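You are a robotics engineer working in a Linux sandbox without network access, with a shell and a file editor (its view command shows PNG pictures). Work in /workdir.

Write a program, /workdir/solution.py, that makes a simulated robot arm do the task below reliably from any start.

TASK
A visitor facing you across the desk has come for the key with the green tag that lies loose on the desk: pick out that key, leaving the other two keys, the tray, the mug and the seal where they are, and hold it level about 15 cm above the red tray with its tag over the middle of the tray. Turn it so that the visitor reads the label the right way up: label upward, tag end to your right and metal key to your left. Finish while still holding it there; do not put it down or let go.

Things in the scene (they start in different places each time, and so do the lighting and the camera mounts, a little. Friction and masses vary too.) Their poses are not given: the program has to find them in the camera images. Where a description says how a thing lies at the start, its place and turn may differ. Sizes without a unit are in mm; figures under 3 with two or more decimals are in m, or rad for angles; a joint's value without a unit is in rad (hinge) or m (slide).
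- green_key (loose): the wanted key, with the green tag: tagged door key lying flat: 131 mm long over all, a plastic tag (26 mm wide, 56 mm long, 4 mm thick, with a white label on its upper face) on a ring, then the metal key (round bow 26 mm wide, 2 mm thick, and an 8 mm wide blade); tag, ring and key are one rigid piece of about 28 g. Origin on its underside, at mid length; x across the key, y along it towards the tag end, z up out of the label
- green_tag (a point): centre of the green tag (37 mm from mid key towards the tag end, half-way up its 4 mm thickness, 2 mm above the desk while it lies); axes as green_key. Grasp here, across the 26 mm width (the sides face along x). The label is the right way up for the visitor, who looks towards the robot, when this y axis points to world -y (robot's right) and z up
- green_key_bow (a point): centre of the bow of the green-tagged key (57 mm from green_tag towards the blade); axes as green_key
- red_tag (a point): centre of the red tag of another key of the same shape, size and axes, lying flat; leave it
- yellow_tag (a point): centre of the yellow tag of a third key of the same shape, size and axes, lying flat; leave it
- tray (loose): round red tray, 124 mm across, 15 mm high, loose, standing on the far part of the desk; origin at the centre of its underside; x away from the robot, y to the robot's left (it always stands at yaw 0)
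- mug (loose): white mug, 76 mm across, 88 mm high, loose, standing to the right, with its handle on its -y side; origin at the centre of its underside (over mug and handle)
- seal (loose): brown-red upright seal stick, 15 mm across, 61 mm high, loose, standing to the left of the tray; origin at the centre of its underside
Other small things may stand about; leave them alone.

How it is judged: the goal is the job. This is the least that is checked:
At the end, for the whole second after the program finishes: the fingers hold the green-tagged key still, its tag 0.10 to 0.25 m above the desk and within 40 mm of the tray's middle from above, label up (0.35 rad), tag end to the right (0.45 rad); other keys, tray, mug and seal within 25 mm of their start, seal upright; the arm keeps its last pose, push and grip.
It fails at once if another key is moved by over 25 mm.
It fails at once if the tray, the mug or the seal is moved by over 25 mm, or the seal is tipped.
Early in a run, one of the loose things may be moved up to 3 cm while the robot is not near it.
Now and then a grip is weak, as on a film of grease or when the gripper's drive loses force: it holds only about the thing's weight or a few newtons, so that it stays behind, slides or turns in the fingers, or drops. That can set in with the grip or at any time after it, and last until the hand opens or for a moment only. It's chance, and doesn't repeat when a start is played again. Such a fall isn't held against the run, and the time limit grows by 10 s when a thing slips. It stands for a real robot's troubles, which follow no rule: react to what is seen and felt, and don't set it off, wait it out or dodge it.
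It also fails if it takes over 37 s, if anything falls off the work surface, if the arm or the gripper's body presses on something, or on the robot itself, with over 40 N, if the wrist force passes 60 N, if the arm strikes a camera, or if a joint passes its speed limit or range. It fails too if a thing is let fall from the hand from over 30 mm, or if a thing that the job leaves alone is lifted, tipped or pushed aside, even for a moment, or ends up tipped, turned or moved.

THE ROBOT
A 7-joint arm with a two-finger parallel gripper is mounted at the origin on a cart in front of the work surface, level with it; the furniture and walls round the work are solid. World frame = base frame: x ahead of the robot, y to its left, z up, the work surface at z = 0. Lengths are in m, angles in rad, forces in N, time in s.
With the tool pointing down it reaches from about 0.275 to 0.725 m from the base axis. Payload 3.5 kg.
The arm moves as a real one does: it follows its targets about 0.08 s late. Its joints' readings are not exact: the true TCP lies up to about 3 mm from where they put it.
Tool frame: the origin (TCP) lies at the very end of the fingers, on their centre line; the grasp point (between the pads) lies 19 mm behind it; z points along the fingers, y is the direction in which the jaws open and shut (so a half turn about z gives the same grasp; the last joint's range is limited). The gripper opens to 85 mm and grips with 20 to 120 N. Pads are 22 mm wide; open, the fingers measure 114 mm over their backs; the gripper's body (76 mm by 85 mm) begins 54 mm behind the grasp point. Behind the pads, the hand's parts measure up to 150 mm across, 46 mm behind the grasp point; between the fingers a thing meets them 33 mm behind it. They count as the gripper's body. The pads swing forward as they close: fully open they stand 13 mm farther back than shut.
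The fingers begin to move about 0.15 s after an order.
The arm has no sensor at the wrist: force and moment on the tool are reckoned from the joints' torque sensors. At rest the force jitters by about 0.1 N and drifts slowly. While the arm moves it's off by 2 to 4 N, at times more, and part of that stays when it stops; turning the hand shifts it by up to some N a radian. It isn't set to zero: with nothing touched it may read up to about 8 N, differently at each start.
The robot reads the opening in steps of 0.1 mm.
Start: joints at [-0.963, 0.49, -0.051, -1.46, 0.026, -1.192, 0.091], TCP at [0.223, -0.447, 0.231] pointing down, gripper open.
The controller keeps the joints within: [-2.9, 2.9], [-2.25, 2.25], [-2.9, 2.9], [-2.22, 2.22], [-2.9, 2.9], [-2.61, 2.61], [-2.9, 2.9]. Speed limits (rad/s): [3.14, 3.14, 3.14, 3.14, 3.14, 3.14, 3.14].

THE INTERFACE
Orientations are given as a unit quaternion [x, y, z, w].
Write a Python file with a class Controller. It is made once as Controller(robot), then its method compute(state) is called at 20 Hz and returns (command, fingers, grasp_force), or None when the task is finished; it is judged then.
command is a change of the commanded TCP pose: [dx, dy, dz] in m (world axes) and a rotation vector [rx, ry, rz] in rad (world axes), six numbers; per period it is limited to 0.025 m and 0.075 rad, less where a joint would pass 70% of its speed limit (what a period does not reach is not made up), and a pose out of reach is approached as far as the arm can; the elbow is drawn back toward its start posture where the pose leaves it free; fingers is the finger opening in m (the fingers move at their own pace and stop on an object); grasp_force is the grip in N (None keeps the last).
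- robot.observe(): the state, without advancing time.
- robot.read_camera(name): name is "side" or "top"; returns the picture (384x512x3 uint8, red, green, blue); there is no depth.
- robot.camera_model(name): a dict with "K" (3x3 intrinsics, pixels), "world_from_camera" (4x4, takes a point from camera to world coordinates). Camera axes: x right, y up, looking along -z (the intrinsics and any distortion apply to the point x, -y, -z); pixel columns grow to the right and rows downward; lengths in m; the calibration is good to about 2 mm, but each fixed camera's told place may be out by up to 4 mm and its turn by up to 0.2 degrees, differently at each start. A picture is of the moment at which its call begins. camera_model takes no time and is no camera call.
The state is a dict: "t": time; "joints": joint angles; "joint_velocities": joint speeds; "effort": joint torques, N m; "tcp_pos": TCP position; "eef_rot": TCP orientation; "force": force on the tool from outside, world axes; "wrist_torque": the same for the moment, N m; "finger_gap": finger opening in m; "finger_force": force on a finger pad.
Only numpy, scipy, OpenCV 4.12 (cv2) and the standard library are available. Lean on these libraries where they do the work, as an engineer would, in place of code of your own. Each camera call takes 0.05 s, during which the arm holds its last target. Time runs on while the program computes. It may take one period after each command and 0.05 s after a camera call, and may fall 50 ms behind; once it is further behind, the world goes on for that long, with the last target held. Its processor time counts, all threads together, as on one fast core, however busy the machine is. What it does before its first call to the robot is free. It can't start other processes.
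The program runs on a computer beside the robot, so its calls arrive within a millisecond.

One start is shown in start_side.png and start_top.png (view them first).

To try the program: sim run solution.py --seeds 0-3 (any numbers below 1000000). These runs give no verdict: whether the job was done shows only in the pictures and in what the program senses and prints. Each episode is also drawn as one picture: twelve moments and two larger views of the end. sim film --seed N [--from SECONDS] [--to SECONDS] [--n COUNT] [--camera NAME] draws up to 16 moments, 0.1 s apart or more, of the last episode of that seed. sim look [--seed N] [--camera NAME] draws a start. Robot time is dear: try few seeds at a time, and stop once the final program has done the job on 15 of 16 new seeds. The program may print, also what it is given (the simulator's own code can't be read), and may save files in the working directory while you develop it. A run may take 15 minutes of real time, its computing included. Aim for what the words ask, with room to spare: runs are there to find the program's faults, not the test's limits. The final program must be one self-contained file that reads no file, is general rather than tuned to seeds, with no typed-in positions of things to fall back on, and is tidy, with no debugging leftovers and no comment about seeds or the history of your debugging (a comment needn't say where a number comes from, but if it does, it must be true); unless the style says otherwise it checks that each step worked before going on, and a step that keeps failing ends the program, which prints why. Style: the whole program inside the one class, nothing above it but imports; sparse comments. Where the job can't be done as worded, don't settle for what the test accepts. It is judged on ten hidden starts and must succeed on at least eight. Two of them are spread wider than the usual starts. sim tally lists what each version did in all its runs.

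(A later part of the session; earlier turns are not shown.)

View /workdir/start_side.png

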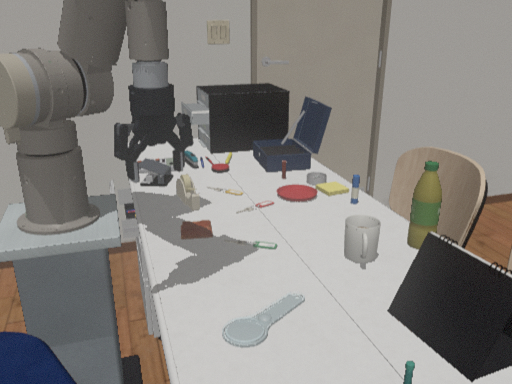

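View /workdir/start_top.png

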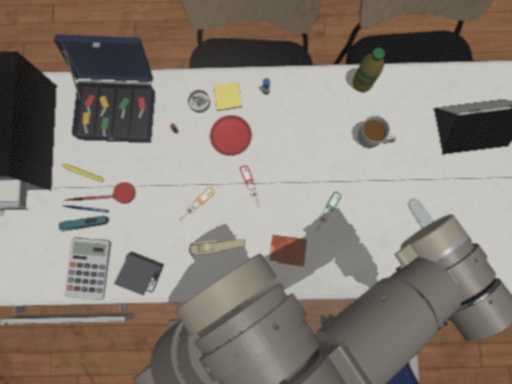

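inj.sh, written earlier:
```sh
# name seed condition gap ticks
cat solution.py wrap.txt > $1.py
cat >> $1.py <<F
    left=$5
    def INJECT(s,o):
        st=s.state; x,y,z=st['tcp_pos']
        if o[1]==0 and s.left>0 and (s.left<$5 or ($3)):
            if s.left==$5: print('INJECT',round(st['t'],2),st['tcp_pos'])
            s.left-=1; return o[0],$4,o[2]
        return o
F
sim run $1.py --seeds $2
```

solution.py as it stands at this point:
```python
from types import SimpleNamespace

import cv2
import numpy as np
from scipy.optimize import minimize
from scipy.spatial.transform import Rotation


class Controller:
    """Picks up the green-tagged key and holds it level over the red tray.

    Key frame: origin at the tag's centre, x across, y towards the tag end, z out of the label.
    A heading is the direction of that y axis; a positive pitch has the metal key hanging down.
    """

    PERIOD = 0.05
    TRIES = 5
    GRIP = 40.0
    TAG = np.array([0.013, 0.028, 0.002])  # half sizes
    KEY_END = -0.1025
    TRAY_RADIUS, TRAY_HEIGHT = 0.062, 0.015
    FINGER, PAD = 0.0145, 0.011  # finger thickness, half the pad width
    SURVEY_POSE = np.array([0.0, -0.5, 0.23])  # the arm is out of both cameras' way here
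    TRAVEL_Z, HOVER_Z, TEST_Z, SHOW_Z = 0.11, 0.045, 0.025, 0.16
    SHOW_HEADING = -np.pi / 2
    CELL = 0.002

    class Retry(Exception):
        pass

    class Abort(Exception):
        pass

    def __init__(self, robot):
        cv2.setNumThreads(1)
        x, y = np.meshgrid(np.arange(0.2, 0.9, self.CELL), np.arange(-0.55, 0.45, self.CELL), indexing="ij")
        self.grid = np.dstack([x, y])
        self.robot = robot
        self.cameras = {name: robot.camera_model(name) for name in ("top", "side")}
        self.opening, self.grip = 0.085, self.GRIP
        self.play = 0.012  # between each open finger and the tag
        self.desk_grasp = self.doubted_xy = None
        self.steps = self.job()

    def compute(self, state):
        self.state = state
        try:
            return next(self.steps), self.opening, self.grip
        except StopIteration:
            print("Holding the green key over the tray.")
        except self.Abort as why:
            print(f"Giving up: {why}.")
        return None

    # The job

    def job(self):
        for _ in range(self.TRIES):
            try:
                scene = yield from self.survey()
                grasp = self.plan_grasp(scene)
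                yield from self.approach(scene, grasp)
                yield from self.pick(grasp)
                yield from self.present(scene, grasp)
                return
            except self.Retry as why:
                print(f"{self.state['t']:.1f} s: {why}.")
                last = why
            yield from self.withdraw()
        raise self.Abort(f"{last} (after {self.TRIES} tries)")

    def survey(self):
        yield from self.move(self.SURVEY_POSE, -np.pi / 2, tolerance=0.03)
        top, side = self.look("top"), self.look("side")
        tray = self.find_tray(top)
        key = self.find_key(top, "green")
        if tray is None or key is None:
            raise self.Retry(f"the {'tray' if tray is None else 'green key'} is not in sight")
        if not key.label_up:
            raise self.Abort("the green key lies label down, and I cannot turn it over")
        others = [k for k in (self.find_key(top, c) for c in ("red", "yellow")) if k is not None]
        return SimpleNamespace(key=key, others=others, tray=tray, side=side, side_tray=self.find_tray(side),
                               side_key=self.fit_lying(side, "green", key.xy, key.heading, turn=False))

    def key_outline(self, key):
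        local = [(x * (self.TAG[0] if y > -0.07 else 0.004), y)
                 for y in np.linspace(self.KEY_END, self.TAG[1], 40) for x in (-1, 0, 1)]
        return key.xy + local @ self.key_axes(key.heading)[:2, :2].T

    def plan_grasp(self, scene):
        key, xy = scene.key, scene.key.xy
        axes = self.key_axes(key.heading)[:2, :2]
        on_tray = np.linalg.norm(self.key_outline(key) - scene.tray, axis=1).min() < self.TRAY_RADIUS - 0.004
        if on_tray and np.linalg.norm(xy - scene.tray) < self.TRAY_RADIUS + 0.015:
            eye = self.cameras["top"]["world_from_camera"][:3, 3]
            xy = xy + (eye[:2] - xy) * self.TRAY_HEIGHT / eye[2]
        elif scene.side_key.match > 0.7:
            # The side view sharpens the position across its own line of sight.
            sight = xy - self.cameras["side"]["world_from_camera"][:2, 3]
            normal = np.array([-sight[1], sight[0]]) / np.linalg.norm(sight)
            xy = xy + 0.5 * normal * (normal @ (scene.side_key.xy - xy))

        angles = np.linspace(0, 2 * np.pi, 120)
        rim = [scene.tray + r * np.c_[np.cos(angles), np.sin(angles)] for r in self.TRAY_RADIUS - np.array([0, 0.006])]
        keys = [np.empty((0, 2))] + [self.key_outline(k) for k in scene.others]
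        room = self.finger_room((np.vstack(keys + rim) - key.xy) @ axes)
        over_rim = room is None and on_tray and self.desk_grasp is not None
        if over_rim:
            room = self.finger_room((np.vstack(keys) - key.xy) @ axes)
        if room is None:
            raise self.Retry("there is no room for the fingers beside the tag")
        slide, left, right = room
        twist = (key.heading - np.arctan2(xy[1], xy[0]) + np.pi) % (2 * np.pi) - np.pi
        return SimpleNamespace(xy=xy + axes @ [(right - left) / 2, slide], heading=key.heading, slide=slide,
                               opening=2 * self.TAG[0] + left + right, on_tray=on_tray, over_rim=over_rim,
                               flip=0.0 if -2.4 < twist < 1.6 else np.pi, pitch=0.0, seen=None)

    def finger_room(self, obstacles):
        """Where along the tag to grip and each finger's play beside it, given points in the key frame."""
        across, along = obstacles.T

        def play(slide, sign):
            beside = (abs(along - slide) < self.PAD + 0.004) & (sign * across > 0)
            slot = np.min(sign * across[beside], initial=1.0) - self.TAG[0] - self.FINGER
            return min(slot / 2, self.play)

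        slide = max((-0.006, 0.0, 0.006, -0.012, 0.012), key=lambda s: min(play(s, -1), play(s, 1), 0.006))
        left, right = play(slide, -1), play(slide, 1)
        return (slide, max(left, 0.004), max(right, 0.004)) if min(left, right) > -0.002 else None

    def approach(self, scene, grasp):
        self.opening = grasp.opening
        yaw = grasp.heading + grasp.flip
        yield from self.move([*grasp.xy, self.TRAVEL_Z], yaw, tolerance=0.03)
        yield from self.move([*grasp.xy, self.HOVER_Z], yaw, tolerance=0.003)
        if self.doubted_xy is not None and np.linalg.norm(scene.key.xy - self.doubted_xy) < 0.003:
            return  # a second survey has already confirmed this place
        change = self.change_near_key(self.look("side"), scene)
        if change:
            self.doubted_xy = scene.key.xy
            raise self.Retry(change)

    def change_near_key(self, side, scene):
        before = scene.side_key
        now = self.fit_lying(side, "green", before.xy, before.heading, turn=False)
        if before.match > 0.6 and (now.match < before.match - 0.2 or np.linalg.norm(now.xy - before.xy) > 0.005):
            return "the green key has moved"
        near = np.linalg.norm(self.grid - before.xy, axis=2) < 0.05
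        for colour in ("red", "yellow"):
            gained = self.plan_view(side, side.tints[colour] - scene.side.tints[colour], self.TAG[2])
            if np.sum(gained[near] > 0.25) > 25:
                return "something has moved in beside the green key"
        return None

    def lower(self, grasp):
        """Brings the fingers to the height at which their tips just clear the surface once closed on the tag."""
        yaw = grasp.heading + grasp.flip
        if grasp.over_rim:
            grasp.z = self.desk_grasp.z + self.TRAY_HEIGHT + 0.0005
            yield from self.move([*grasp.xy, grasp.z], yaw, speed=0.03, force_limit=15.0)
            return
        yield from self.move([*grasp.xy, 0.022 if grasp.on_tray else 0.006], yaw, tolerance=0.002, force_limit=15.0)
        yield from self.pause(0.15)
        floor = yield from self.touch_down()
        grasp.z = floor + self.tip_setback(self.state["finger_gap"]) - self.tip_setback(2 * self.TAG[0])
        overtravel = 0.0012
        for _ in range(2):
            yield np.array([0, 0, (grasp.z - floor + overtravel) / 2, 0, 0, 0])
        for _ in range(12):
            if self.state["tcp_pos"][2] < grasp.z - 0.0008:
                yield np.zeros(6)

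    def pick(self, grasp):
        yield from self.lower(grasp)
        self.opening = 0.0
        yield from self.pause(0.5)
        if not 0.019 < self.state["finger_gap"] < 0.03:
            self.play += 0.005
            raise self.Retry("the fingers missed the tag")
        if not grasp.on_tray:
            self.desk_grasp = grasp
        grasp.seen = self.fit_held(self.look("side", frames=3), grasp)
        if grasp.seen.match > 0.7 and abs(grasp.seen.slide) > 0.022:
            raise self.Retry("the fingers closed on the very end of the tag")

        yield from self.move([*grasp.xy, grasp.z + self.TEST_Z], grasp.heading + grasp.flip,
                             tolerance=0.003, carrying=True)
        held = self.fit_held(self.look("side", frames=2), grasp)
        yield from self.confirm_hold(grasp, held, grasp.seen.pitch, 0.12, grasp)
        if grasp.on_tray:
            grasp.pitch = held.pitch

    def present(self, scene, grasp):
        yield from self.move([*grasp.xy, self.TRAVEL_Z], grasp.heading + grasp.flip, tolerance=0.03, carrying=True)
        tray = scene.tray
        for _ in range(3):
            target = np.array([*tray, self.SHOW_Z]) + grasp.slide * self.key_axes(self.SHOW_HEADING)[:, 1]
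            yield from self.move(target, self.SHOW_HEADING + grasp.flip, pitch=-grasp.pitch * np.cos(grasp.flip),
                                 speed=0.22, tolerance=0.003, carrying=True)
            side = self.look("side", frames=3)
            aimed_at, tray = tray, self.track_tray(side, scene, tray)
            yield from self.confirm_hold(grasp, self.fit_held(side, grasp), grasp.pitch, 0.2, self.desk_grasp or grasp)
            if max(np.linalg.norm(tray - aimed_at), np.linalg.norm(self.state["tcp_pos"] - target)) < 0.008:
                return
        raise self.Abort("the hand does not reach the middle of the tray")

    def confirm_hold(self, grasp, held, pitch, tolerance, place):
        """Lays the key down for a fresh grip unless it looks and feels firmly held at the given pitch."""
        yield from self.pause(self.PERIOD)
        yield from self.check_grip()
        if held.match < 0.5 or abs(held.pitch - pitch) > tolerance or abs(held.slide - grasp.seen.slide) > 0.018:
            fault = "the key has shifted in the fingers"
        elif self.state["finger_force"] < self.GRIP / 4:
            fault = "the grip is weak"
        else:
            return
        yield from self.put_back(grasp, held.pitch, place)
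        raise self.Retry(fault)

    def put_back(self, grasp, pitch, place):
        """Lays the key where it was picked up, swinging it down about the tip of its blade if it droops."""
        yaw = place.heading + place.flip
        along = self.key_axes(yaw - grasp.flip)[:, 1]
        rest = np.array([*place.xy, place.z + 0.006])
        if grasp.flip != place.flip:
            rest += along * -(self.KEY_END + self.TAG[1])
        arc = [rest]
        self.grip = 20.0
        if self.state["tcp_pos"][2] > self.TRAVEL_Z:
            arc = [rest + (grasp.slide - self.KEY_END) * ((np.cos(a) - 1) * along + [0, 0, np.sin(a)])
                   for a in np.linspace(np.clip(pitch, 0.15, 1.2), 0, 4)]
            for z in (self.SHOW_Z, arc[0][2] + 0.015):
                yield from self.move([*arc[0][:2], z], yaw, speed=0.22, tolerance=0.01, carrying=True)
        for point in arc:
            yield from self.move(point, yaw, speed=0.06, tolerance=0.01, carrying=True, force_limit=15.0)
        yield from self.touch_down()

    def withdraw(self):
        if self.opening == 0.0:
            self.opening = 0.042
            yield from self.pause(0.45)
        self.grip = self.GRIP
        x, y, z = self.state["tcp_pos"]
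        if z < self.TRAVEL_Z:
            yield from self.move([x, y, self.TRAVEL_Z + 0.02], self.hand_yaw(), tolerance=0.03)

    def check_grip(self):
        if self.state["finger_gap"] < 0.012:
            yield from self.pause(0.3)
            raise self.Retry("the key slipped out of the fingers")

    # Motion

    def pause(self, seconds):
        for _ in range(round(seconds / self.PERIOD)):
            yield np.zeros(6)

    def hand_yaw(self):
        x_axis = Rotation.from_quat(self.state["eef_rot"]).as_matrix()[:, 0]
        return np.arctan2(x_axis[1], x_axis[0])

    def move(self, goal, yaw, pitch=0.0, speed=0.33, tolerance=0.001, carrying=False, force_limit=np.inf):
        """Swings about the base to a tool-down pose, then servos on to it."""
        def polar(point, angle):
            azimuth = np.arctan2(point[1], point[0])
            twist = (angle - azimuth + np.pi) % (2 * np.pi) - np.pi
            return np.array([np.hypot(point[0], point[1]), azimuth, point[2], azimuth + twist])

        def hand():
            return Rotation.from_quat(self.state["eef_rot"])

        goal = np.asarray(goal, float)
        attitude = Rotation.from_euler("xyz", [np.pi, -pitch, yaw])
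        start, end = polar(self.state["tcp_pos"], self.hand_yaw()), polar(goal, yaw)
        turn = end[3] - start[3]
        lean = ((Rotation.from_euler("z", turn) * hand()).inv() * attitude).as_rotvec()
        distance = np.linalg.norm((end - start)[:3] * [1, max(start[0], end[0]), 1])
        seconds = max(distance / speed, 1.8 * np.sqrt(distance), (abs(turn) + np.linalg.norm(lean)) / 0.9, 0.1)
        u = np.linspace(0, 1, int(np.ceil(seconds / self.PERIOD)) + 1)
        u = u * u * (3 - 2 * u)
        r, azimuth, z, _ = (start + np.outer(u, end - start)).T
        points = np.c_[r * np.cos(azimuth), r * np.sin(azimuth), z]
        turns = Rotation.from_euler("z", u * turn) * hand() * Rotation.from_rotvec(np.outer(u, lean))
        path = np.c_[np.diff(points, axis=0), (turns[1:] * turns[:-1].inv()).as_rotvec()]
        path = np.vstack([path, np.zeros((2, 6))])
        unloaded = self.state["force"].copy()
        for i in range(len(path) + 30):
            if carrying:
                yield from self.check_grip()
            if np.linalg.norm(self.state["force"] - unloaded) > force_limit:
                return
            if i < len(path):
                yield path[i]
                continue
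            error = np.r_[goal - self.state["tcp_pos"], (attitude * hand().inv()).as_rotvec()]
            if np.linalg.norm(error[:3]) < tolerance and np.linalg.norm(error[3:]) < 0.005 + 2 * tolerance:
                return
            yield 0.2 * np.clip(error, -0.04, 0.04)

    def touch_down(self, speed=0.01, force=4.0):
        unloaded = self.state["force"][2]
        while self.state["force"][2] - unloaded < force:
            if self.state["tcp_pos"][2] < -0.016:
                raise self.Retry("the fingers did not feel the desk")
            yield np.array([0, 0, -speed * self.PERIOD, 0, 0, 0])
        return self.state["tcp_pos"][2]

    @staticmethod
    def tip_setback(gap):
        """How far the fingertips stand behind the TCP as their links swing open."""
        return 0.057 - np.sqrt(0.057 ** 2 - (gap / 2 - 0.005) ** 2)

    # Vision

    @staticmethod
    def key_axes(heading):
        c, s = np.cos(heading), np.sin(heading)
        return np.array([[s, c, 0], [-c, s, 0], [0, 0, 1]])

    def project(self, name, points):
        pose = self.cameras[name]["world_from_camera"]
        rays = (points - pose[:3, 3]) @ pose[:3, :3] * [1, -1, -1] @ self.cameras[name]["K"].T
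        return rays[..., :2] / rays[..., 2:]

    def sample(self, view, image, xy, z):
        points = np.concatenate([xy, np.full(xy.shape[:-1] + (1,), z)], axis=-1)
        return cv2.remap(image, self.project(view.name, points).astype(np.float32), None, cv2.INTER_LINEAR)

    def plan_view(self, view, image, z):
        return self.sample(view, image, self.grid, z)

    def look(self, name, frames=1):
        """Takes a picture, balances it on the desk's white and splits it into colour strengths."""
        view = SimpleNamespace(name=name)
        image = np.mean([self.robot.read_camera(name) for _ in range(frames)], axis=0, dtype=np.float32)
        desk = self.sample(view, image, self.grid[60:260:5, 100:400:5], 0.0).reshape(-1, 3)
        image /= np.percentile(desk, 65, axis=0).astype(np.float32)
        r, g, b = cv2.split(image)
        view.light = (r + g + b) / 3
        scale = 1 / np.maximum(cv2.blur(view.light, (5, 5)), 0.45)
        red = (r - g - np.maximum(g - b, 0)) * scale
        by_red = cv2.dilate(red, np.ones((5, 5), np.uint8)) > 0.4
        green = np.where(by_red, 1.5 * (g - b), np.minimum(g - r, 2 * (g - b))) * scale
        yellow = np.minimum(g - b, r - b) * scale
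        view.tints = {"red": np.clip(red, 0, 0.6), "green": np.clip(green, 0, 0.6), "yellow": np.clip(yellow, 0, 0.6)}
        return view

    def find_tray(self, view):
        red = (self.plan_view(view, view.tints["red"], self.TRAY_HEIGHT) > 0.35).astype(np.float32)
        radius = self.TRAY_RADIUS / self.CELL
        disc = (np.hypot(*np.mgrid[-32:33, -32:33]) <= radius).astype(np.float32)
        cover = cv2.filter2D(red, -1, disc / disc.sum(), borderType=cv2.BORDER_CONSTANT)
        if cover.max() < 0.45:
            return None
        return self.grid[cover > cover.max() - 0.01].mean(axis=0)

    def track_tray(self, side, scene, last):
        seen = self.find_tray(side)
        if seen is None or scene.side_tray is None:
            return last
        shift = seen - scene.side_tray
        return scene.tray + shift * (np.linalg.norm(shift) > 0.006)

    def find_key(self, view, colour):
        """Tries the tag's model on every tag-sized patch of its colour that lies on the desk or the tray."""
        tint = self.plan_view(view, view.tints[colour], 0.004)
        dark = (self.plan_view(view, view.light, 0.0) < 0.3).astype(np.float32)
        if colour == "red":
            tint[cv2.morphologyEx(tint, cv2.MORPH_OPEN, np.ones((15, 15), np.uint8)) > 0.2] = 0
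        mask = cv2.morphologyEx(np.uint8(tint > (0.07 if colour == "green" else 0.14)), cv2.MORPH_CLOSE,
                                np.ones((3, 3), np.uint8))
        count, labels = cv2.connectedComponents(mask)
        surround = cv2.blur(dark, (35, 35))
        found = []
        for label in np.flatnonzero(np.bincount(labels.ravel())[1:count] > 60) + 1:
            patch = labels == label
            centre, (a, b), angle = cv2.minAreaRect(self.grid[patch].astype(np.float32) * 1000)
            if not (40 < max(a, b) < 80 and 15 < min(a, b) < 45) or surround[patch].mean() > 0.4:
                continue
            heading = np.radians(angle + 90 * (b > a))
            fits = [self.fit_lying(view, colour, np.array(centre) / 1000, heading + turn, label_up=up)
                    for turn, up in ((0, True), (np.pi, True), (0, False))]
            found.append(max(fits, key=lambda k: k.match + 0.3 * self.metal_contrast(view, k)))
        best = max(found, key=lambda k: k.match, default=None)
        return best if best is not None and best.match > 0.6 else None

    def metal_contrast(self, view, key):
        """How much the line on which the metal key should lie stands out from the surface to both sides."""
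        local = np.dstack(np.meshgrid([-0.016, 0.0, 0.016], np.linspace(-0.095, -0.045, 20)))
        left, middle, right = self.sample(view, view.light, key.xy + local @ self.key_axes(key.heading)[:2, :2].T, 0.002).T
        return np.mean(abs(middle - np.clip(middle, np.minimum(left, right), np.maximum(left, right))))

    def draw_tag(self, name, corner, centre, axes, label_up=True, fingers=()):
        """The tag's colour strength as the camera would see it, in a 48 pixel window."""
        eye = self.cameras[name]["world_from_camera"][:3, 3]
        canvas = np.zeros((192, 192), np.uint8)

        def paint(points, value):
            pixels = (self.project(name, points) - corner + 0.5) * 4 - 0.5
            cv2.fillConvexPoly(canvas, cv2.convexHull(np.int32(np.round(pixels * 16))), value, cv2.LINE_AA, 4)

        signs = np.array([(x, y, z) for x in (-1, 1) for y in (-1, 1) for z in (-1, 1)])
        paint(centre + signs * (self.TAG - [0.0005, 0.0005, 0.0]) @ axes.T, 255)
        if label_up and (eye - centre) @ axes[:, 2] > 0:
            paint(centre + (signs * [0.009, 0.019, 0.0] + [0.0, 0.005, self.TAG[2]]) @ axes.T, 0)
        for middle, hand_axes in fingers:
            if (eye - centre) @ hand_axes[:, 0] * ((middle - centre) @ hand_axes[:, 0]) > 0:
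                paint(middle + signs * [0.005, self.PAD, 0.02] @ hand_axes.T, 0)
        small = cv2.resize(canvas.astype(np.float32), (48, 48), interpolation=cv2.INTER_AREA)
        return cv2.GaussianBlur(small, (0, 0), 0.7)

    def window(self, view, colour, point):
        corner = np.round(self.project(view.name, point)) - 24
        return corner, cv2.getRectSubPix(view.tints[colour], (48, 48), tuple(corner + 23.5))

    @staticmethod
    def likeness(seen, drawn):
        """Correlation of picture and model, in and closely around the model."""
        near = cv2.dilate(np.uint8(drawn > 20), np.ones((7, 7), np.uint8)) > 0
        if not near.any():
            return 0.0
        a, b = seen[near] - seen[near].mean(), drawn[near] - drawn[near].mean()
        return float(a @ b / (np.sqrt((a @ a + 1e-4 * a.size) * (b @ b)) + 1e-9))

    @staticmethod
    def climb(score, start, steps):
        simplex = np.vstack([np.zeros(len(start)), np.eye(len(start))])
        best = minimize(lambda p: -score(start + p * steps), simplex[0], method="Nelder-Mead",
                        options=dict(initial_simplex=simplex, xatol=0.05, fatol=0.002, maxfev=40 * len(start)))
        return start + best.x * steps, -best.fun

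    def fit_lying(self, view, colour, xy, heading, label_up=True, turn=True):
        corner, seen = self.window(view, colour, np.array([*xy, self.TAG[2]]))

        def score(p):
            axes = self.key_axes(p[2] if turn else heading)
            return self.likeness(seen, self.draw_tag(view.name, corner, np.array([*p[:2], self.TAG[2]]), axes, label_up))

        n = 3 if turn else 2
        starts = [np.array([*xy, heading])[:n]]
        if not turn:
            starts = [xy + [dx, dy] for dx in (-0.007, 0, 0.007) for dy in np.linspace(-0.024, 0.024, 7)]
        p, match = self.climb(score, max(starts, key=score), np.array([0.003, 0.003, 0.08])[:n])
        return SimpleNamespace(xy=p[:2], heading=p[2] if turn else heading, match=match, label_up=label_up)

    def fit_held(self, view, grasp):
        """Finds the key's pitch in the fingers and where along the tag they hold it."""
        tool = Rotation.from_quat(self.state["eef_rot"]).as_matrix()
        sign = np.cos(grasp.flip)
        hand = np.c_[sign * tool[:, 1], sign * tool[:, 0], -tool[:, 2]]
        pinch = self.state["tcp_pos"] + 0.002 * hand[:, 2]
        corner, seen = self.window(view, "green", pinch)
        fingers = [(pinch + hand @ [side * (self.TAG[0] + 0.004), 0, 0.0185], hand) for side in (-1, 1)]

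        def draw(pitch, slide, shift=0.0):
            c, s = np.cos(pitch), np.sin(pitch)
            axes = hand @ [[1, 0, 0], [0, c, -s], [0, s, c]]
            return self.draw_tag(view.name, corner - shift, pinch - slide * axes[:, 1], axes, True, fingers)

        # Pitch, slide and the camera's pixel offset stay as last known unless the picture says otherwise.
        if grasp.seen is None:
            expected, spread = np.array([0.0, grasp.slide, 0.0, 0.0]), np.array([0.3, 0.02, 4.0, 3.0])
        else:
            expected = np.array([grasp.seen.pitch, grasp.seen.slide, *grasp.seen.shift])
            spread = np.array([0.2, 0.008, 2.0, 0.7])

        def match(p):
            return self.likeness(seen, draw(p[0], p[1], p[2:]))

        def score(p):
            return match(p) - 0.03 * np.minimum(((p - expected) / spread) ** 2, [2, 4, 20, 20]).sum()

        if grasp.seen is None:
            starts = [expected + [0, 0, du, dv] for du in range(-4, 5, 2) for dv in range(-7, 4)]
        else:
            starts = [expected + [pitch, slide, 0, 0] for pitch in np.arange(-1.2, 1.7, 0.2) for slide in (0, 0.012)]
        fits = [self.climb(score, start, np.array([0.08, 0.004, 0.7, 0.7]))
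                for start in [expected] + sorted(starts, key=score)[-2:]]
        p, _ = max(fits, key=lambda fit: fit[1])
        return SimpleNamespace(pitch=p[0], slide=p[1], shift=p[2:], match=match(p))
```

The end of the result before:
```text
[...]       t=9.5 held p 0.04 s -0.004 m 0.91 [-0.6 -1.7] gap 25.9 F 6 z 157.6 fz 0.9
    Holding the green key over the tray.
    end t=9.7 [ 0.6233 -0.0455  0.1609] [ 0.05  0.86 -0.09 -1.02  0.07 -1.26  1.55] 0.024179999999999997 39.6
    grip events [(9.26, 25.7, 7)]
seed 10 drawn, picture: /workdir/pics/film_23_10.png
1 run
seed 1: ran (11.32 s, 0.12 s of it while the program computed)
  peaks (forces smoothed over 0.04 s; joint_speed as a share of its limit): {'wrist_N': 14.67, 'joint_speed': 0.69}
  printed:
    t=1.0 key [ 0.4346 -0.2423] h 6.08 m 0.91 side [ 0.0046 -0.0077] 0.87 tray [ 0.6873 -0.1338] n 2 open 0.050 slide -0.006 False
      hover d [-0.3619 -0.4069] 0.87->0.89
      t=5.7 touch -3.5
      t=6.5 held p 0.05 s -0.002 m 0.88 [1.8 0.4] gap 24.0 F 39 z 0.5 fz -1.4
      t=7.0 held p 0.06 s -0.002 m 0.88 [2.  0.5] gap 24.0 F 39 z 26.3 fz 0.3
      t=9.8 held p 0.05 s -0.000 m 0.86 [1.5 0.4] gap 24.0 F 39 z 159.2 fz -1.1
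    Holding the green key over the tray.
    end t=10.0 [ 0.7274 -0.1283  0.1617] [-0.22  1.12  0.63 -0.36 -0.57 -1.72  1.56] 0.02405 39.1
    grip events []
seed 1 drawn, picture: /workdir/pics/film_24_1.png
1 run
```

```bash
cd /workdir; bash inj.sh iD 10 "z>0.15" 0.02625 3
```

```text
seed 10: ran (23.87 s, 0.37 s of it while the program computed)
  peaks (forces smoothed over 0.04 s; joint_speed as a share of its limit): {'wrist_N': 14.18, 'joint_speed': 0.51}
  printed:
    t=1.0 key [ 0.4683 -0.1902] h 5.91 m 0.92 side [-0.      0.0085] 0.88 tray [ 0.6234 -0.051 ] n 2 open 0.046 slide -0.006 False
      hover d [-0.5733 -0.844 ] 0.88->0.83
      t=5.8 touch -2.8
      t=6.6 held p 0.06 s -0.004 m 0.82 [-0.2 -1.5] gap 24.2 F 39 z 0.4 fz 3.2
      t=7.1 held p 0.06 s -0.004 m 0.84 [-0.4 -1.4] gap 24.2 F 39 z 26.5 fz 3.6
    INJECT 9.07 [ 0.6061 -0.064   0.1513]
    9.8 s: the key slipped out of the fingers.
    t=13.3 key [ 0.6232 -0.0421] h 4.43 m 0.92 side [0.0072 0.0308] 0.85 tray [ 0.6232 -0.0518] n 2 open 0.046 slide -0.006 True
      hover d [-0.5846 -1.6608] 0.85->0.83
      t=19.6 touch 7.7
      t=20.5 held p -0.04 s -0.004 m 0.82 [-0.5 -0.5] gap 24.2 F 39 z 10.6 fz 4.0
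      t=21.1 held p -0.03 s -0.007 m 0.81 [-0.6 -0.6] gap 24.2 F 39 z 37.5 fz 2.4
      t=22.4 held p -0.07 s -0.006 m 0.88 [-0.5 -0.7] gap 24.2 F 39 z 158.0 fz 3.9
    Holding the green key over the tray.
    end t=22.6 [ 0.6217 -0.0451  0.1574] [-0.04  0.78  0.15 -1.14 -0.14 -1.23  1.68] 0.024179999999999997 39.2
    grip events [(9.27, 26.1, 2)]
seed 10 drawn, picture: /workdir/pics/film_25_10.png
1 run
```

```bash
cd /workdir; sed -i 's/^        if o\[1\]==0 and s.left>0/        if o[1]>0 and s.left<$5: s.left=0\n&/' inj.sh; bash inj.sh iD 10 "z>0.15" 0.02605 300;  bash inj.sh iE 5 "z>0.002 and st['finger_force']>5" 0.0259 300
```

```text
seed 10: ran (27.76 s, 0.36 s of it while the program computed)
  peaks (forces smoothed over 0.04 s; joint_speed as a share of its limit): {'wrist_N': 17.99, 'joint_speed': 0.51}
  printed:
    t=1.0 key [ 0.4683 -0.1902] h 5.91 m 0.92 side [-0.      0.0085] 0.88 tray [ 0.6234 -0.051 ] n 2 open 0.046 slide -0.006 False
      hover d [-0.5789 -0.4422] 0.88->0.84
      t=5.8 touch -2.8
      t=6.5 held p 0.06 s -0.005 m 0.81 [-0.4 -1.5] gap 24.0 F 40 z 0.4 fz 3.3
      t=7.1 held p 0.06 s -0.004 m 0.83 [-0.4 -1.4] gap 25.3 F 15 z 26.4 fz 3.4
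    INJECT 9.03 [ 0.6061 -0.0639  0.1512]
      t=9.5 held p 0.12 s -0.005 m 0.04 [-0.3 -1.5] gap 26.0 F 0 z 157.6 fz 1.3
      t=13.7 touch -0.7
    13.7 s: the key has shifted in the fingers.
    t=16.9 key [ 0.6283 -0.0463] h 4.12 m 0.93 side [0.0074 0.0312] 0.82 tray [ 0.6229 -0.0517] n 2 open 0.048 slide -0.006 True
      hover d [-0.9473 -0.9741] 0.82->0.81
      t=23.2 touch 7.1
      t=24.1 held p -0.06 s -0.007 m 0.84 [-0.7 -1.3] gap 24.2 F 39 z 10.2 fz 3.7
      t=24.7 held p -0.04 s -0.010 m 0.84 [-0.6 -1.3] gap 24.2 F 39 z 37.0 fz 2.9
      t=26.3 held p -0.07 s -0.008 m 0.87 [-0.6 -1.2] gap 24.2 F 39 z 157.7 fz 3.2
    Holding the green key over the tray.
    end t=26.5 [ 0.6217 -0.0465  0.1576] [-0.06  0.77  0.19 -1.17 -0.18 -1.23  1.71] 0.024179999999999997 39.3
    grip events [(6.72, 25.3, 15)]
seed 10 drawn, picture: /workdir/pics/film_26_10.png
1 run
seed 5: ran (34.57 s, 0.27 s of it while the program computed)
  peaks (forces smoothed over 0.04 s; joint_speed as a share of its limit): {'wrist_N': 13.43, 'joint_speed': 0.38}
  printed:
    t=1.0 key [ 0.5777 -0.0493] h 5.26 m 0.91 side [0.002  0.0106] 0.83 tray [ 0.6638 -0.1297] n 2 open 0.050 slide -0.006 False
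      hover d [-0.3767  0.1074] 0.83->0.79
      t=6.5 touch -3.5
      t=7.3 held p -0.01 s -0.007 m 0.83 [-1.2 -1.9] gap 24.2 F 39 z -0.0 fz -1.5
    INJECT 7.59 [ 0.573  -0.043   0.0027]
      t=7.9 held p -0.03 s -0.008 m 0.86 [-1.2 -1.9] gap 25.9 F 2 z 26.9 fz -1.7
      t=9.1 touch -0.7
    9.1 s: the grip is weak.
    t=13.1 key [ 0.5769 -0.0491] h 5.27 m 0.91 side [0.0021 0.0104] 0.82 tray [ 0.6638 -0.1297] n 2 open 0.050 slide -0.006 False
      hover d [-0.026   0.3459] 0.82->0.78
      t=18.6 touch -3.5
      t=19.5 held p 0.02 s -0.008 m 0.83 [-1.4 -1.7] gap 24.2 F 39 z 0.0 fz 1.6
    20.3 s: the key slipped out of the fingers.
    t=24.2 key [ 0.5764 -0.0481] h 5.27 m 0.92 side [0.0021 0.0105] 0.83 tray [ 0.6638 -0.1297] n 2 open 0.050 slide -0.006 False
      hover d [-0.3589  0.7522] 0.83->0.79
      t=29.8 touch -3.5
      t=30.7 held p 0.01 s -0.008 m 0.83 [-1.4 -1.8] gap 24.2 F 39 z -0.0 fz 1.4
      t=31.3 held p -0.03 s -0.007 m 0.87 [-1.3 -1.8] gap 24.2 F 39 z 26.7 fz -0.8
      t=33.1 held p 0.04 s -0.005 m 0.83 [-0.8 -2. ] gap 24.2 F 39 z 159.1 fz -0.6
    Holding the green key over the tray.
    end t=33.3 [ 0.6638 -0.1231  0.1614] [-0.14  0.94  0.12 -0.82 -0.1  -1.39  1.51] 0.024179999999999997 39.2
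    grip events [(7.54, 24.6, 31), (19.73, 26.0, 1)]
seed 5 drawn, picture: /workdir/pics/film_27_5.png
1 run
```

```bash
cd /workdir; python3 - <<'E'
s=open('solution.py').read()
s=s.replace('''        if held.match < 0.5 or abs(held.pitch - pitch)''','''        if held.match < 0.3 and self.state["finger_force"] < 0.5:
            raise self.Retry("the key slipped out of the fingers")
        if held.match < 0.5 or abs(held.pitch - pitch)''')
s=s.replace('''self.GRIP / 4:''','''0.6 * self.GRIP and self.state["t"] < self.LAST_REGRIP:''')
s=s.replace('''    GRIP = 40.0
''','''    GRIP = 40.0
    LAST_REGRIP = 18.5  # later than this there is no time to renew a weak grip that still holds
''')
s=s.replace('''        left, middle, right = self.sample(view, view.light, key.xy + local @ self.key_axes(key.heading)[:2, :2].T, 0.002).T
''','''        points = key.xy + local @ self.key_axes(key.heading)[:2, :2].T
        left, middle, right = self.sample(view, view.light, points, self.TAG[2]).T
''')
s=s.replace('''        count, labels = cv2.connectedComponents(mask)''','''        _, labels = cv2.connectedComponents(mask)''').replace("[1:count]","[1:]")
open('solution.py','w').write(s)
E
awk 'length>120{print FILENAME": "FNR}' solution.py; sed -n '/def withdraw/,$p' solution.py | head -120; sim run solution.py --seeds 100-107
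```

```text
solution.py: 441
    def withdraw(self):
        if self.opening == 0.0:
            self.opening = 0.042
            yield from self.pause(0.45)
        self.grip = self.GRIP
        x, y, z = self.state["tcp_pos"]
        if z < self.TRAVEL_Z:
            yield from self.move([x, y, self.TRAVEL_Z + 0.02], self.hand_yaw(), tolerance=0.03)

    def check_grip(self):
        if self.state["finger_gap"] < 0.012:
            yield from self.pause(0.3)
            raise self.Retry("the key slipped out of the fingers")

    # Motion

    def pause(self, seconds):
        for _ in range(round(seconds / self.PERIOD)):
            yield np.zeros(6)

    def hand_yaw(self):
        x_axis = Rotation.from_quat(self.state["eef_rot"]).as_matrix()[:, 0]
        return np.arctan2(x_axis[1], x_axis[0])

    def move(self, goal, yaw, pitch=0.0, speed=0.33, tolerance=0.001, carrying=False, force_limit=np.inf):
        """Swings about the base to a tool-down pose, then servos on to it."""
        def polar(point, angle):
            azimuth = np.arctan2(point[1], point[0])
            twist = (angle - azimuth + np.pi) % (2 * np.pi) - np.pi
            return np.array([np.hypot(point[0], point[1]), azimuth, point[2], azimuth + twist])

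        def hand():
            return Rotation.from_quat(self.state["eef_rot"])

        goal = np.asarray(goal, float)
        attitude = Rotation.from_euler("xyz", [np.pi, -pitch, yaw])
        start, end = polar(self.state["tcp_pos"], self.hand_yaw()), polar(goal, yaw)
        turn = end[3] - start[3]
        lean = ((Rotation.from_euler("z", turn) * hand()).inv() * attitude).as_rotvec()
        distance = np.linalg.norm((end - start)[:3] * [1, max(start[0], end[0]), 1])
        seconds = max(distance / speed, 1.8 * np.sqrt(distance), (abs(turn) + np.linalg.norm(lean)) / 0.9, 0.1)
        u = np.linspace(0, 1, int(np.ceil(seconds / self.PERIOD)) + 1)
        u = u * u * (3 - 2 * u)
        r, azimuth, z, _ = (start + np.outer(u, end - start)).T
        points = np.c_[r * np.cos(azimuth), r * np.sin(azimuth), z]
        turns = Rotation.from_euler("z", u * turn) * hand() * Rotation.from_rotvec(np.outer(u, lean))
        path = np.c_[np.diff(points, axis=0), (turns[1:] * turns[:-1].inv()).as_rotvec()]
        path = np.vstack([path, np.zeros((2, 6))])
        unloaded = self.state["force"].copy()
        for i in range(len(path) + 30):
            if carrying:
                yield from self.check_grip()
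            if np.linalg.norm(self.state["force"] - unloaded) > force_limit:
                return
            if i < len(path):
                yield path[i]
                continue
            error = np.r_[goal - self.state["tcp_pos"], (attitude * hand().inv()).as_rotvec()]
            if np.linalg.norm(error[:3]) < tolerance and np.linalg.norm(error[3:]) < 0.005 + 2 * tolerance:
                return
            yield 0.2 * np.clip(error, -0.04, 0.04)

    def touch_down(self, speed=0.01, force=4.0):
        unloaded = self.state["force"][2]
        while self.state["force"][2] - unloaded < force:
            if self.state["tcp_pos"][2] < -0.016:
                raise self.Retry("the fingers did not feel the desk")
            yield np.array([0, 0, -speed * self.PERIOD, 0, 0, 0])
        return self.state["tcp_pos"][2]

    @staticmethod
    def tip_setback(gap):
        """How far the fingertips stand behind the TCP as their links swing open."""
        return 0.057 - np.sqrt(0.057 ** 2 - (gap / 2 - 0.005) ** 2)

    # Vision

    @staticmethod
    def key_axes(heading):
        c, s = np.cos(heading), np.sin(heading)
        return np.array([[s, c, 0], [-c, s, 0], [0, 0, 1]])

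    def project(self, name, points):
        pose = self.cameras[name]["world_from_camera"]
        rays = (points - pose[:3, 3]) @ pose[:3, :3] * [1, -1, -1] @ self.cameras[name]["K"].T
        return rays[..., :2] / rays[..., 2:]

    def sample(self, view, image, xy, z):
        points = np.concatenate([xy, np.full(xy.shape[:-1] + (1,), z)], axis=-1)
        return cv2.remap(image, self.project(view.name, points).astype(np.float32), None, cv2.INTER_LINEAR)

    def plan_view(self, view, image, z):
        return self.sample(view, image, self.grid, z)

    def look(self, name, frames=1):
        """Takes a picture, balances it on the desk's white and splits it into colour strengths."""
        view = SimpleNamespace(name=name)
        image = np.mean([self.robot.read_camera(name) for _ in range(frames)], axis=0, dtype=np.float32)
        desk = self.sample(view, image, self.grid[60:260:5, 100:400:5], 0.0).reshape(-1, 3)
        image /= np.percentile(desk, 65, axis=0).astype(np.float32)
        r, g, b = cv2.split(image)
        view.light = (r + g + b) / 3
        scale = 1 / np.maximum(cv2.blur(view.light, (5, 5)), 0.45)
        red = (r - g - np.maximum(g - b, 0)) * scale
        by_red = cv2.dilate(red, np.ones((5, 5), np.uint8)) > 0.4
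        green = np.where(by_red, 1.5 * (g - b), np.minimum(g - r, 2 * (g - b))) * scale
        yellow = np.minimum(g - b, r - b) * scale
        view.tints = {"red": np.clip(red, 0, 0.6), "green": np.clip(green, 0, 0.6), "yellow": np.clip(yellow, 0, 0.6)}
        return view

    def find_tray(self, view):
        red = (self.plan_view(view, view.tints["red"], self.TRAY_HEIGHT) > 0.35).astype(np.float32)
        radius = self.TRAY_RADIUS / self.CELL
        disc = (np.hypot(*np.mgrid[-32:33, -32:33]) <= radius).astype(np.float32)
        cover = cv2.filter2D(red, -1, disc / disc.sum(), borderType=cv2.BORDER_CONSTANT)
        if cover.max() < 0.45:
            return None
        return self.grid[cover > cover.max() - 0.01].mean(axis=0)

    def track_tray(self, side, scene, last):
seed 100: ran (12.36 s, 0.26 s of it while the program computed)
  peaks (forces smoothed over 0.04 s; joint_speed as a share of its limit): {'wrist_N': 15.71, 'joint_speed': 0.34}
  printed:
    Holding the green key over the tray.
seed 101: ran (18.46 s, 0.21 s of it while the program computed)
  peaks (forces smoothed over 0.04 s; joint_speed as a share of its limit): {'wrist_N': 11.74, 'joint_speed': 0.49}
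  printed:
    4.5 s: the green key has moved.
    Holding the green key over the tray.
seed 102: ran (17.88 s, 0.28 s of it while the program computed)
  peaks (forces smoothed over 0.04 s; joint_speed as a share of its limit): {'wrist_N': 11.23, 'joint_speed': 0.49}
  printed:
    4.2 s: the green key has moved.
    Holding the green key over the tray.
seed 103: ran (30.32 s, 0.38 s of it while the program computed)
  peaks (forces smoothed over 0.04 s; joint_speed as a share of its limit): {'wrist_N': 10.96, 'joint_speed': 0.27}
  printed:
    4.6 s: the green key has moved.
    15.9 s: the grip is weak.
    Holding the green key over the tray.
seed 104: ran (23.88 s, 0.28 s of it while the program computed)
  peaks (forces smoothed over 0.04 s; joint_speed as a share of its limit): {'wrist_N': 10.76, 'joint_speed': 0.45}
  printed:
    9.2 s: the grip is weak.
    Holding the green key over the tray.
seed 105: ran (34.15 s, 0.35 s of it while the program computed)
  peaks (forces smoothed over 0.04 s; joint_speed as a share of its limit): {'wrist_N': 9.38, 'joint_speed': 0.23}
  printed:
    5.2 s: the green key has moved.
    17.2 s: the key slipped out of the fingers.
    Holding the green key over the tray.
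seed 106: ran (21.78 s, 0.33 s of it while the program computed)
  peaks (forces smoothed over 0.04 s; joint_speed as a share of its limit): {'wrist_N': 8.08, 'joint_speed': 0.22}
  printed:
    5.6 s: the green key has moved.
    Holding the green key over the tray.
seed 107: ran (11.21 s, 0.11 s of it while the program computed)
  peaks (forces smoothed over 0.04 s; joint_speed as a share of its limit): {'wrist_N': 7.4, 'joint_speed': 0.5}
  printed:
    Holding the green key over the tray.
seed 100 drawn, picture: /workdir/pics/film_35_100.png
seed 101 drawn, picture: /workdir/pics/film_35_101.png
seed 102 drawn, picture: /workdir/pics/film_35_102.png
seed 103 drawn, picture: /workdir/pics/film_35_103.png
seed 104 drawn, picture: /workdir/pics/film_35_104.png
seed 105 drawn, picture: /workdir/pics/film_35_105.png
seed 106 drawn, picture: /workdir/pics/film_35_106.png
seed 107 drawn, picture: /workdir/pics/film_35_107.png
8 run
```

```bash
cd /workdir; cat > ends.py <<'E'
import cv2,sys,glob,numpy as np
T=[]
for s in sys.argv[1:]:
    im=cv2.imread(sorted(glob.glob(f'pics/film_*_{s}.png'))[-1])
    a=cv2.resize(im[690:940,170:420],(380,380),interpolation=cv2.INTER_CUBIC);b=cv2.resize(im[790:980,860:1050],(380,380),interpolation=cv2.INTER_CUBIC)
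    cv2.putText(a,s,(5,20),0,.7,(0,255,255),2);T.append(np.hstack([a,b]))
cv2.imwrite('m.png',np.vstack([np.hstack(T[i:i+2]) for i in range(0,len(T),2)]))
E
python3 ends.py $(seq 100 107)
```

View /workdir/m.png

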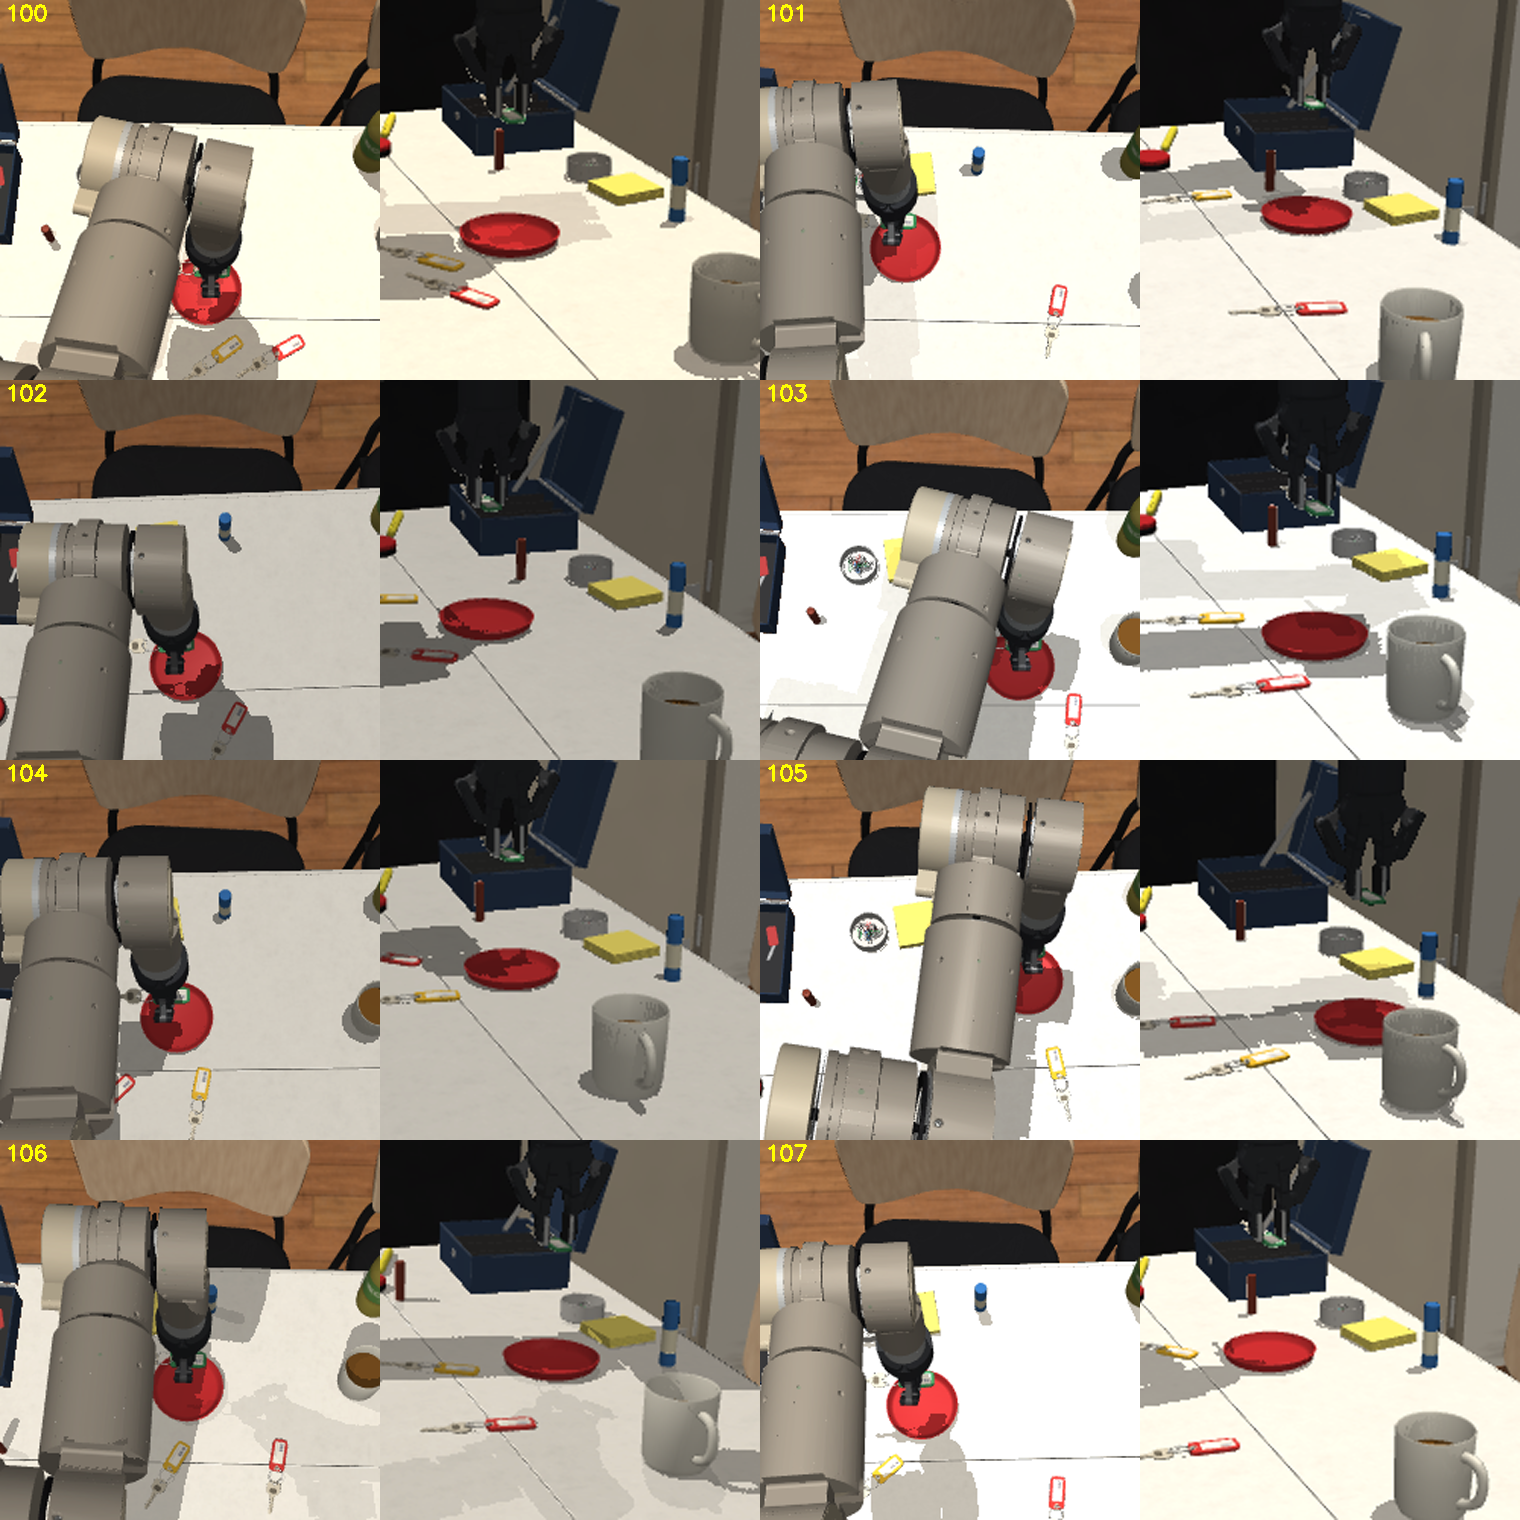

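```bash
cd /workdir; sim run solution.py --seeds 108-115 | grep -v drawn; python3 ends.py $(seq 108 115); sim tally
```

View /workdir/m.png

```text
seed 108: ran (17.99 s, 0.24 s of it while the program computed)
  peaks (forces smoothed over 0.04 s; joint_speed as a share of its limit): {'wrist_N': 11.6, 'joint_speed': 0.46}
  printed:
    4.1 s: the green key has moved.
    Holding the green key over the tray.
seed 109: ran (12.11 s, 0.16 s of it while the program computed)
  peaks (forces smoothed over 0.04 s; joint_speed as a share of its limit): {'wrist_N': 11.29, 'joint_speed': 0.34}
  printed:
    Holding the green key over the tray.
seed 110: ran (22.25 s, 0.35 s of it while the program computed)
  peaks (forces smoothed over 0.04 s; joint_speed as a share of its limit): {'wrist_N': 7.16, 'joint_speed': 0.24}
  printed:
    5.7 s: the green key has moved.
    Holding the green key over the tray.
seed 111: ran (19.59 s, 0.29 s of it while the program computed)
  peaks (forces smoothed over 0.04 s; joint_speed as a share of its limit): {'wrist_N': 7.06, 'joint_speed': 0.38}
  printed:
    4.8 s: the green key has moved.
    Holding the green key over the tray.
seed 112: ran (11.54 s, 0.14 s of it while the program computed)
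  peaks (forces smoothed over 0.04 s; joint_speed as a share of its limit): {'wrist_N': 11.04, 'joint_speed': 0.47}
  printed:
    Holding the green key over the tray.
seed 113: ran (10.89 s, 0.09 s of it while the program computed)
  peaks (forces smoothed over 0.04 s; joint_speed as a share of its limit): {'wrist_N': 7.48, 'joint_speed': 0.48}
  printed:
    Holding the green key over the tray.
seed 114: ran (12.14 s, 0.14 s of it while the program computed)
  peaks (forces smoothed over 0.04 s; joint_speed as a share of its limit): {'wrist_N': 13.79, 'joint_speed': 0.38}
  printed:
    Holding the green key over the tray.
seed 115: ran (11.65 s, 0.15 s of it while the program computed)
  peaks (forces smoothed over 0.04 s; joint_speed as a share of its limit): {'wrist_N': 7.04, 'joint_speed': 0.49}
  printed:
    Holding the green key over the tray.
8 run
versions 1-4: 8 runs
version 5, dev.py: 9 runs, on seeds 0,4-11; peak wrist force 14 N, highest fall 0 mm, largest shift of a thing to be left alone 0 mm
version 6, iA.py: 1 runs, on seeds 10; peak wrist force 15 N, highest fall 9 mm, largest shift of a thing to be left alone 0 mm
version 7, iB.py: 1 runs, on seeds 11; peak wrist force 11 N, highest fall 88 mm, largest shift of a thing to be left alone 0 mm
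version 8, iC.py: 1 runs, on seeds 5; peak wrist force 8 N, highest fall 113 mm, largest shift of a thing to be left alone 1 mm
version 9, iD.py: 1 runs, on seeds 4; peak wrist force 12 N, highest fall 95 mm, largest shift of a thing to be left alone 0 mm
version 10, iB.py: 1 runs, on seeds 11; peak wrist force 11 N, highest fall 88 mm, largest shift of a thing to be left alone 0 mm
version 11, iD.py: 1 runs, on seeds 10; peak wrist force 14 N, highest fall 0 mm, largest shift of a thing to be left alone 0 mm
version 12, iF.py: 1 runs, on seeds 1; peak wrist force 15 N, highest fall 0 mm, largest shift of a thing to be left alone 0 mm
version 13, iD.py: 1 runs, on seeds 10; peak wrist force 14 N, highest fall 100 mm, largest shift of a thing to be left alone 0 mm
version 14, iD.py: 1 runs, on seeds 10; peak wrist force 18 N, highest fall 109 mm, largest shift of a thing to be left alone 1 mm
version 15, iE.py: 1 runs, on seeds 5; peak wrist force 13 N, highest fall 0 mm, largest shift of a thing to be left alone 0 mm
version 16, solution.py as it stands: 16 runs, on seeds 100-115; peak wrist force 16 N, highest fall 0 mm, largest shift of a thing to be left alone 0 mm
```

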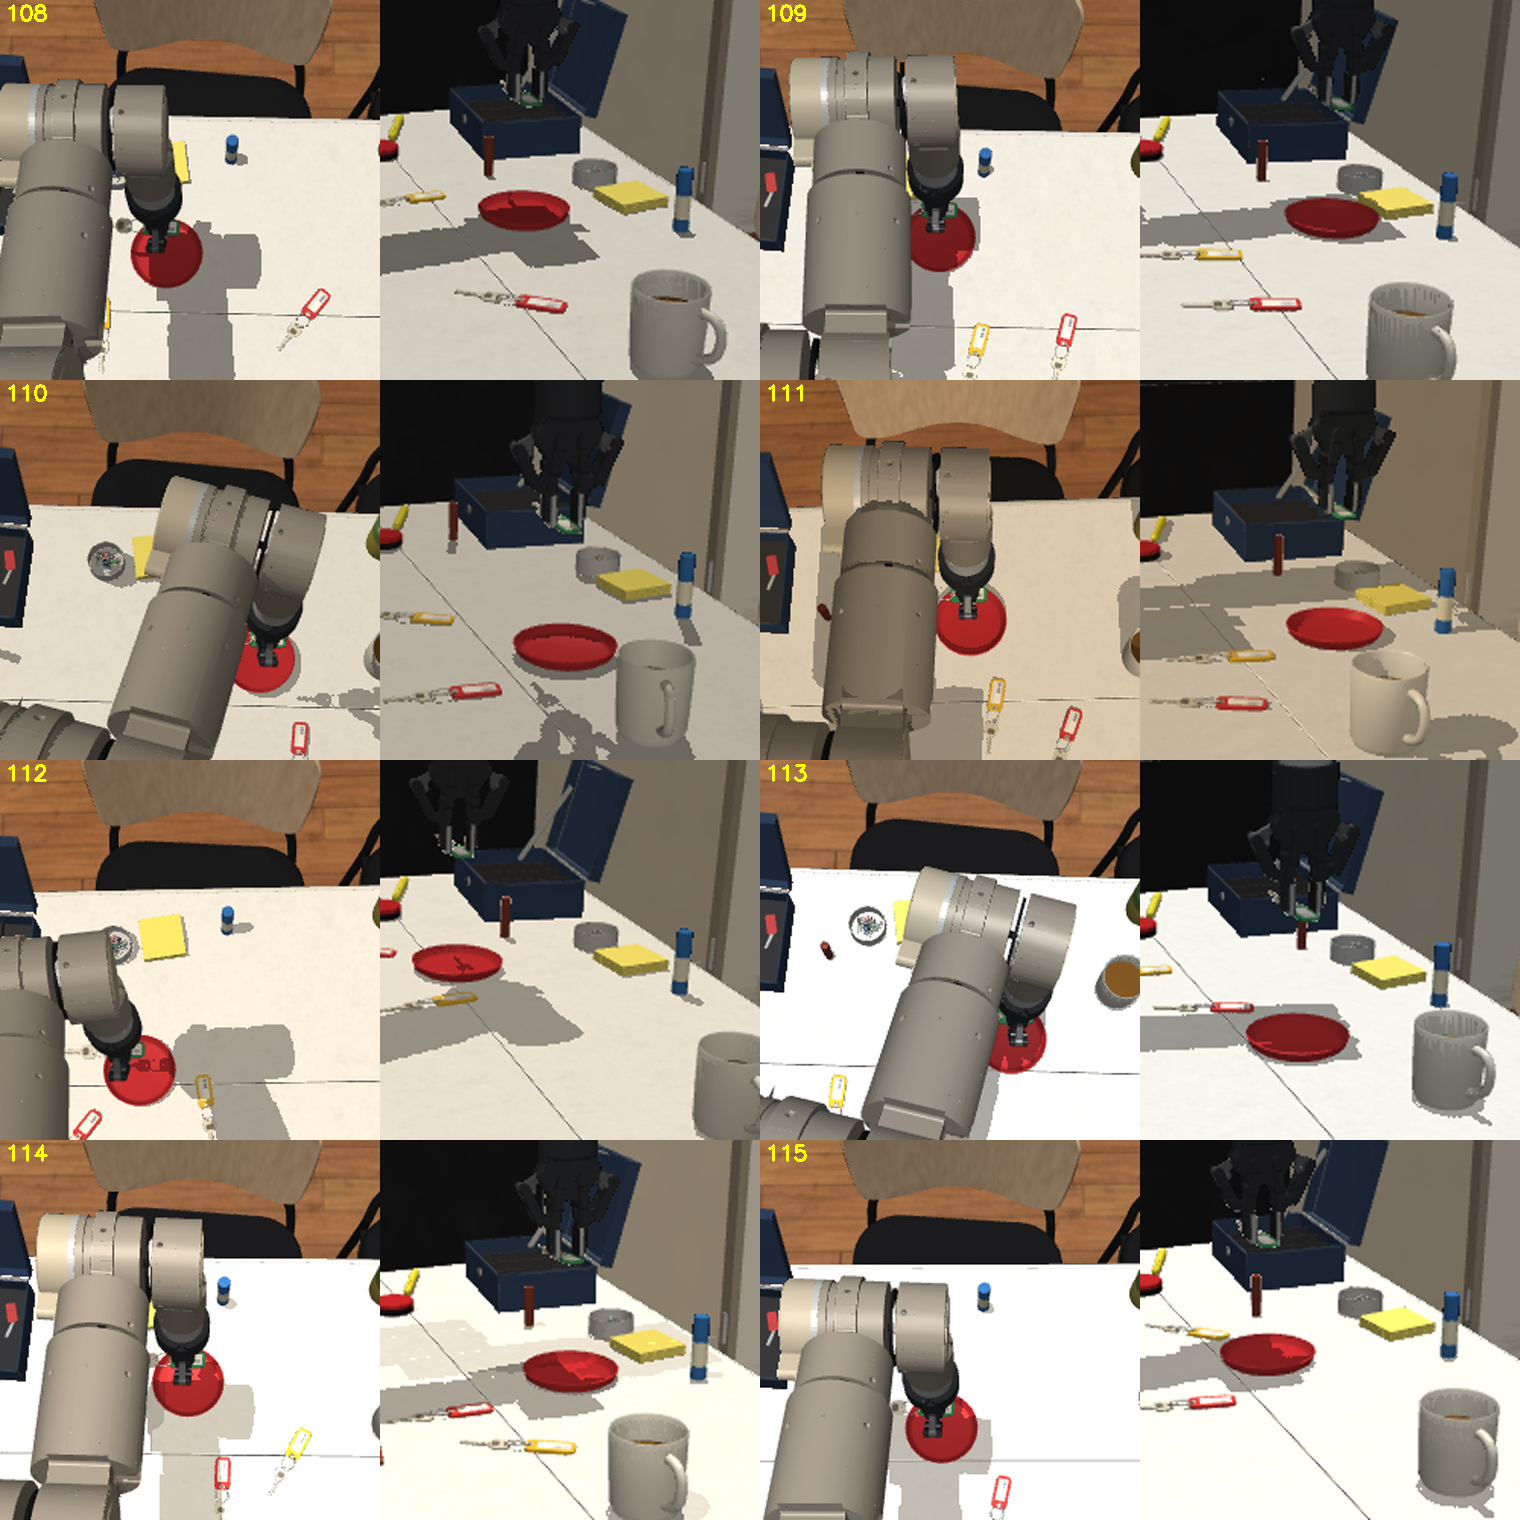

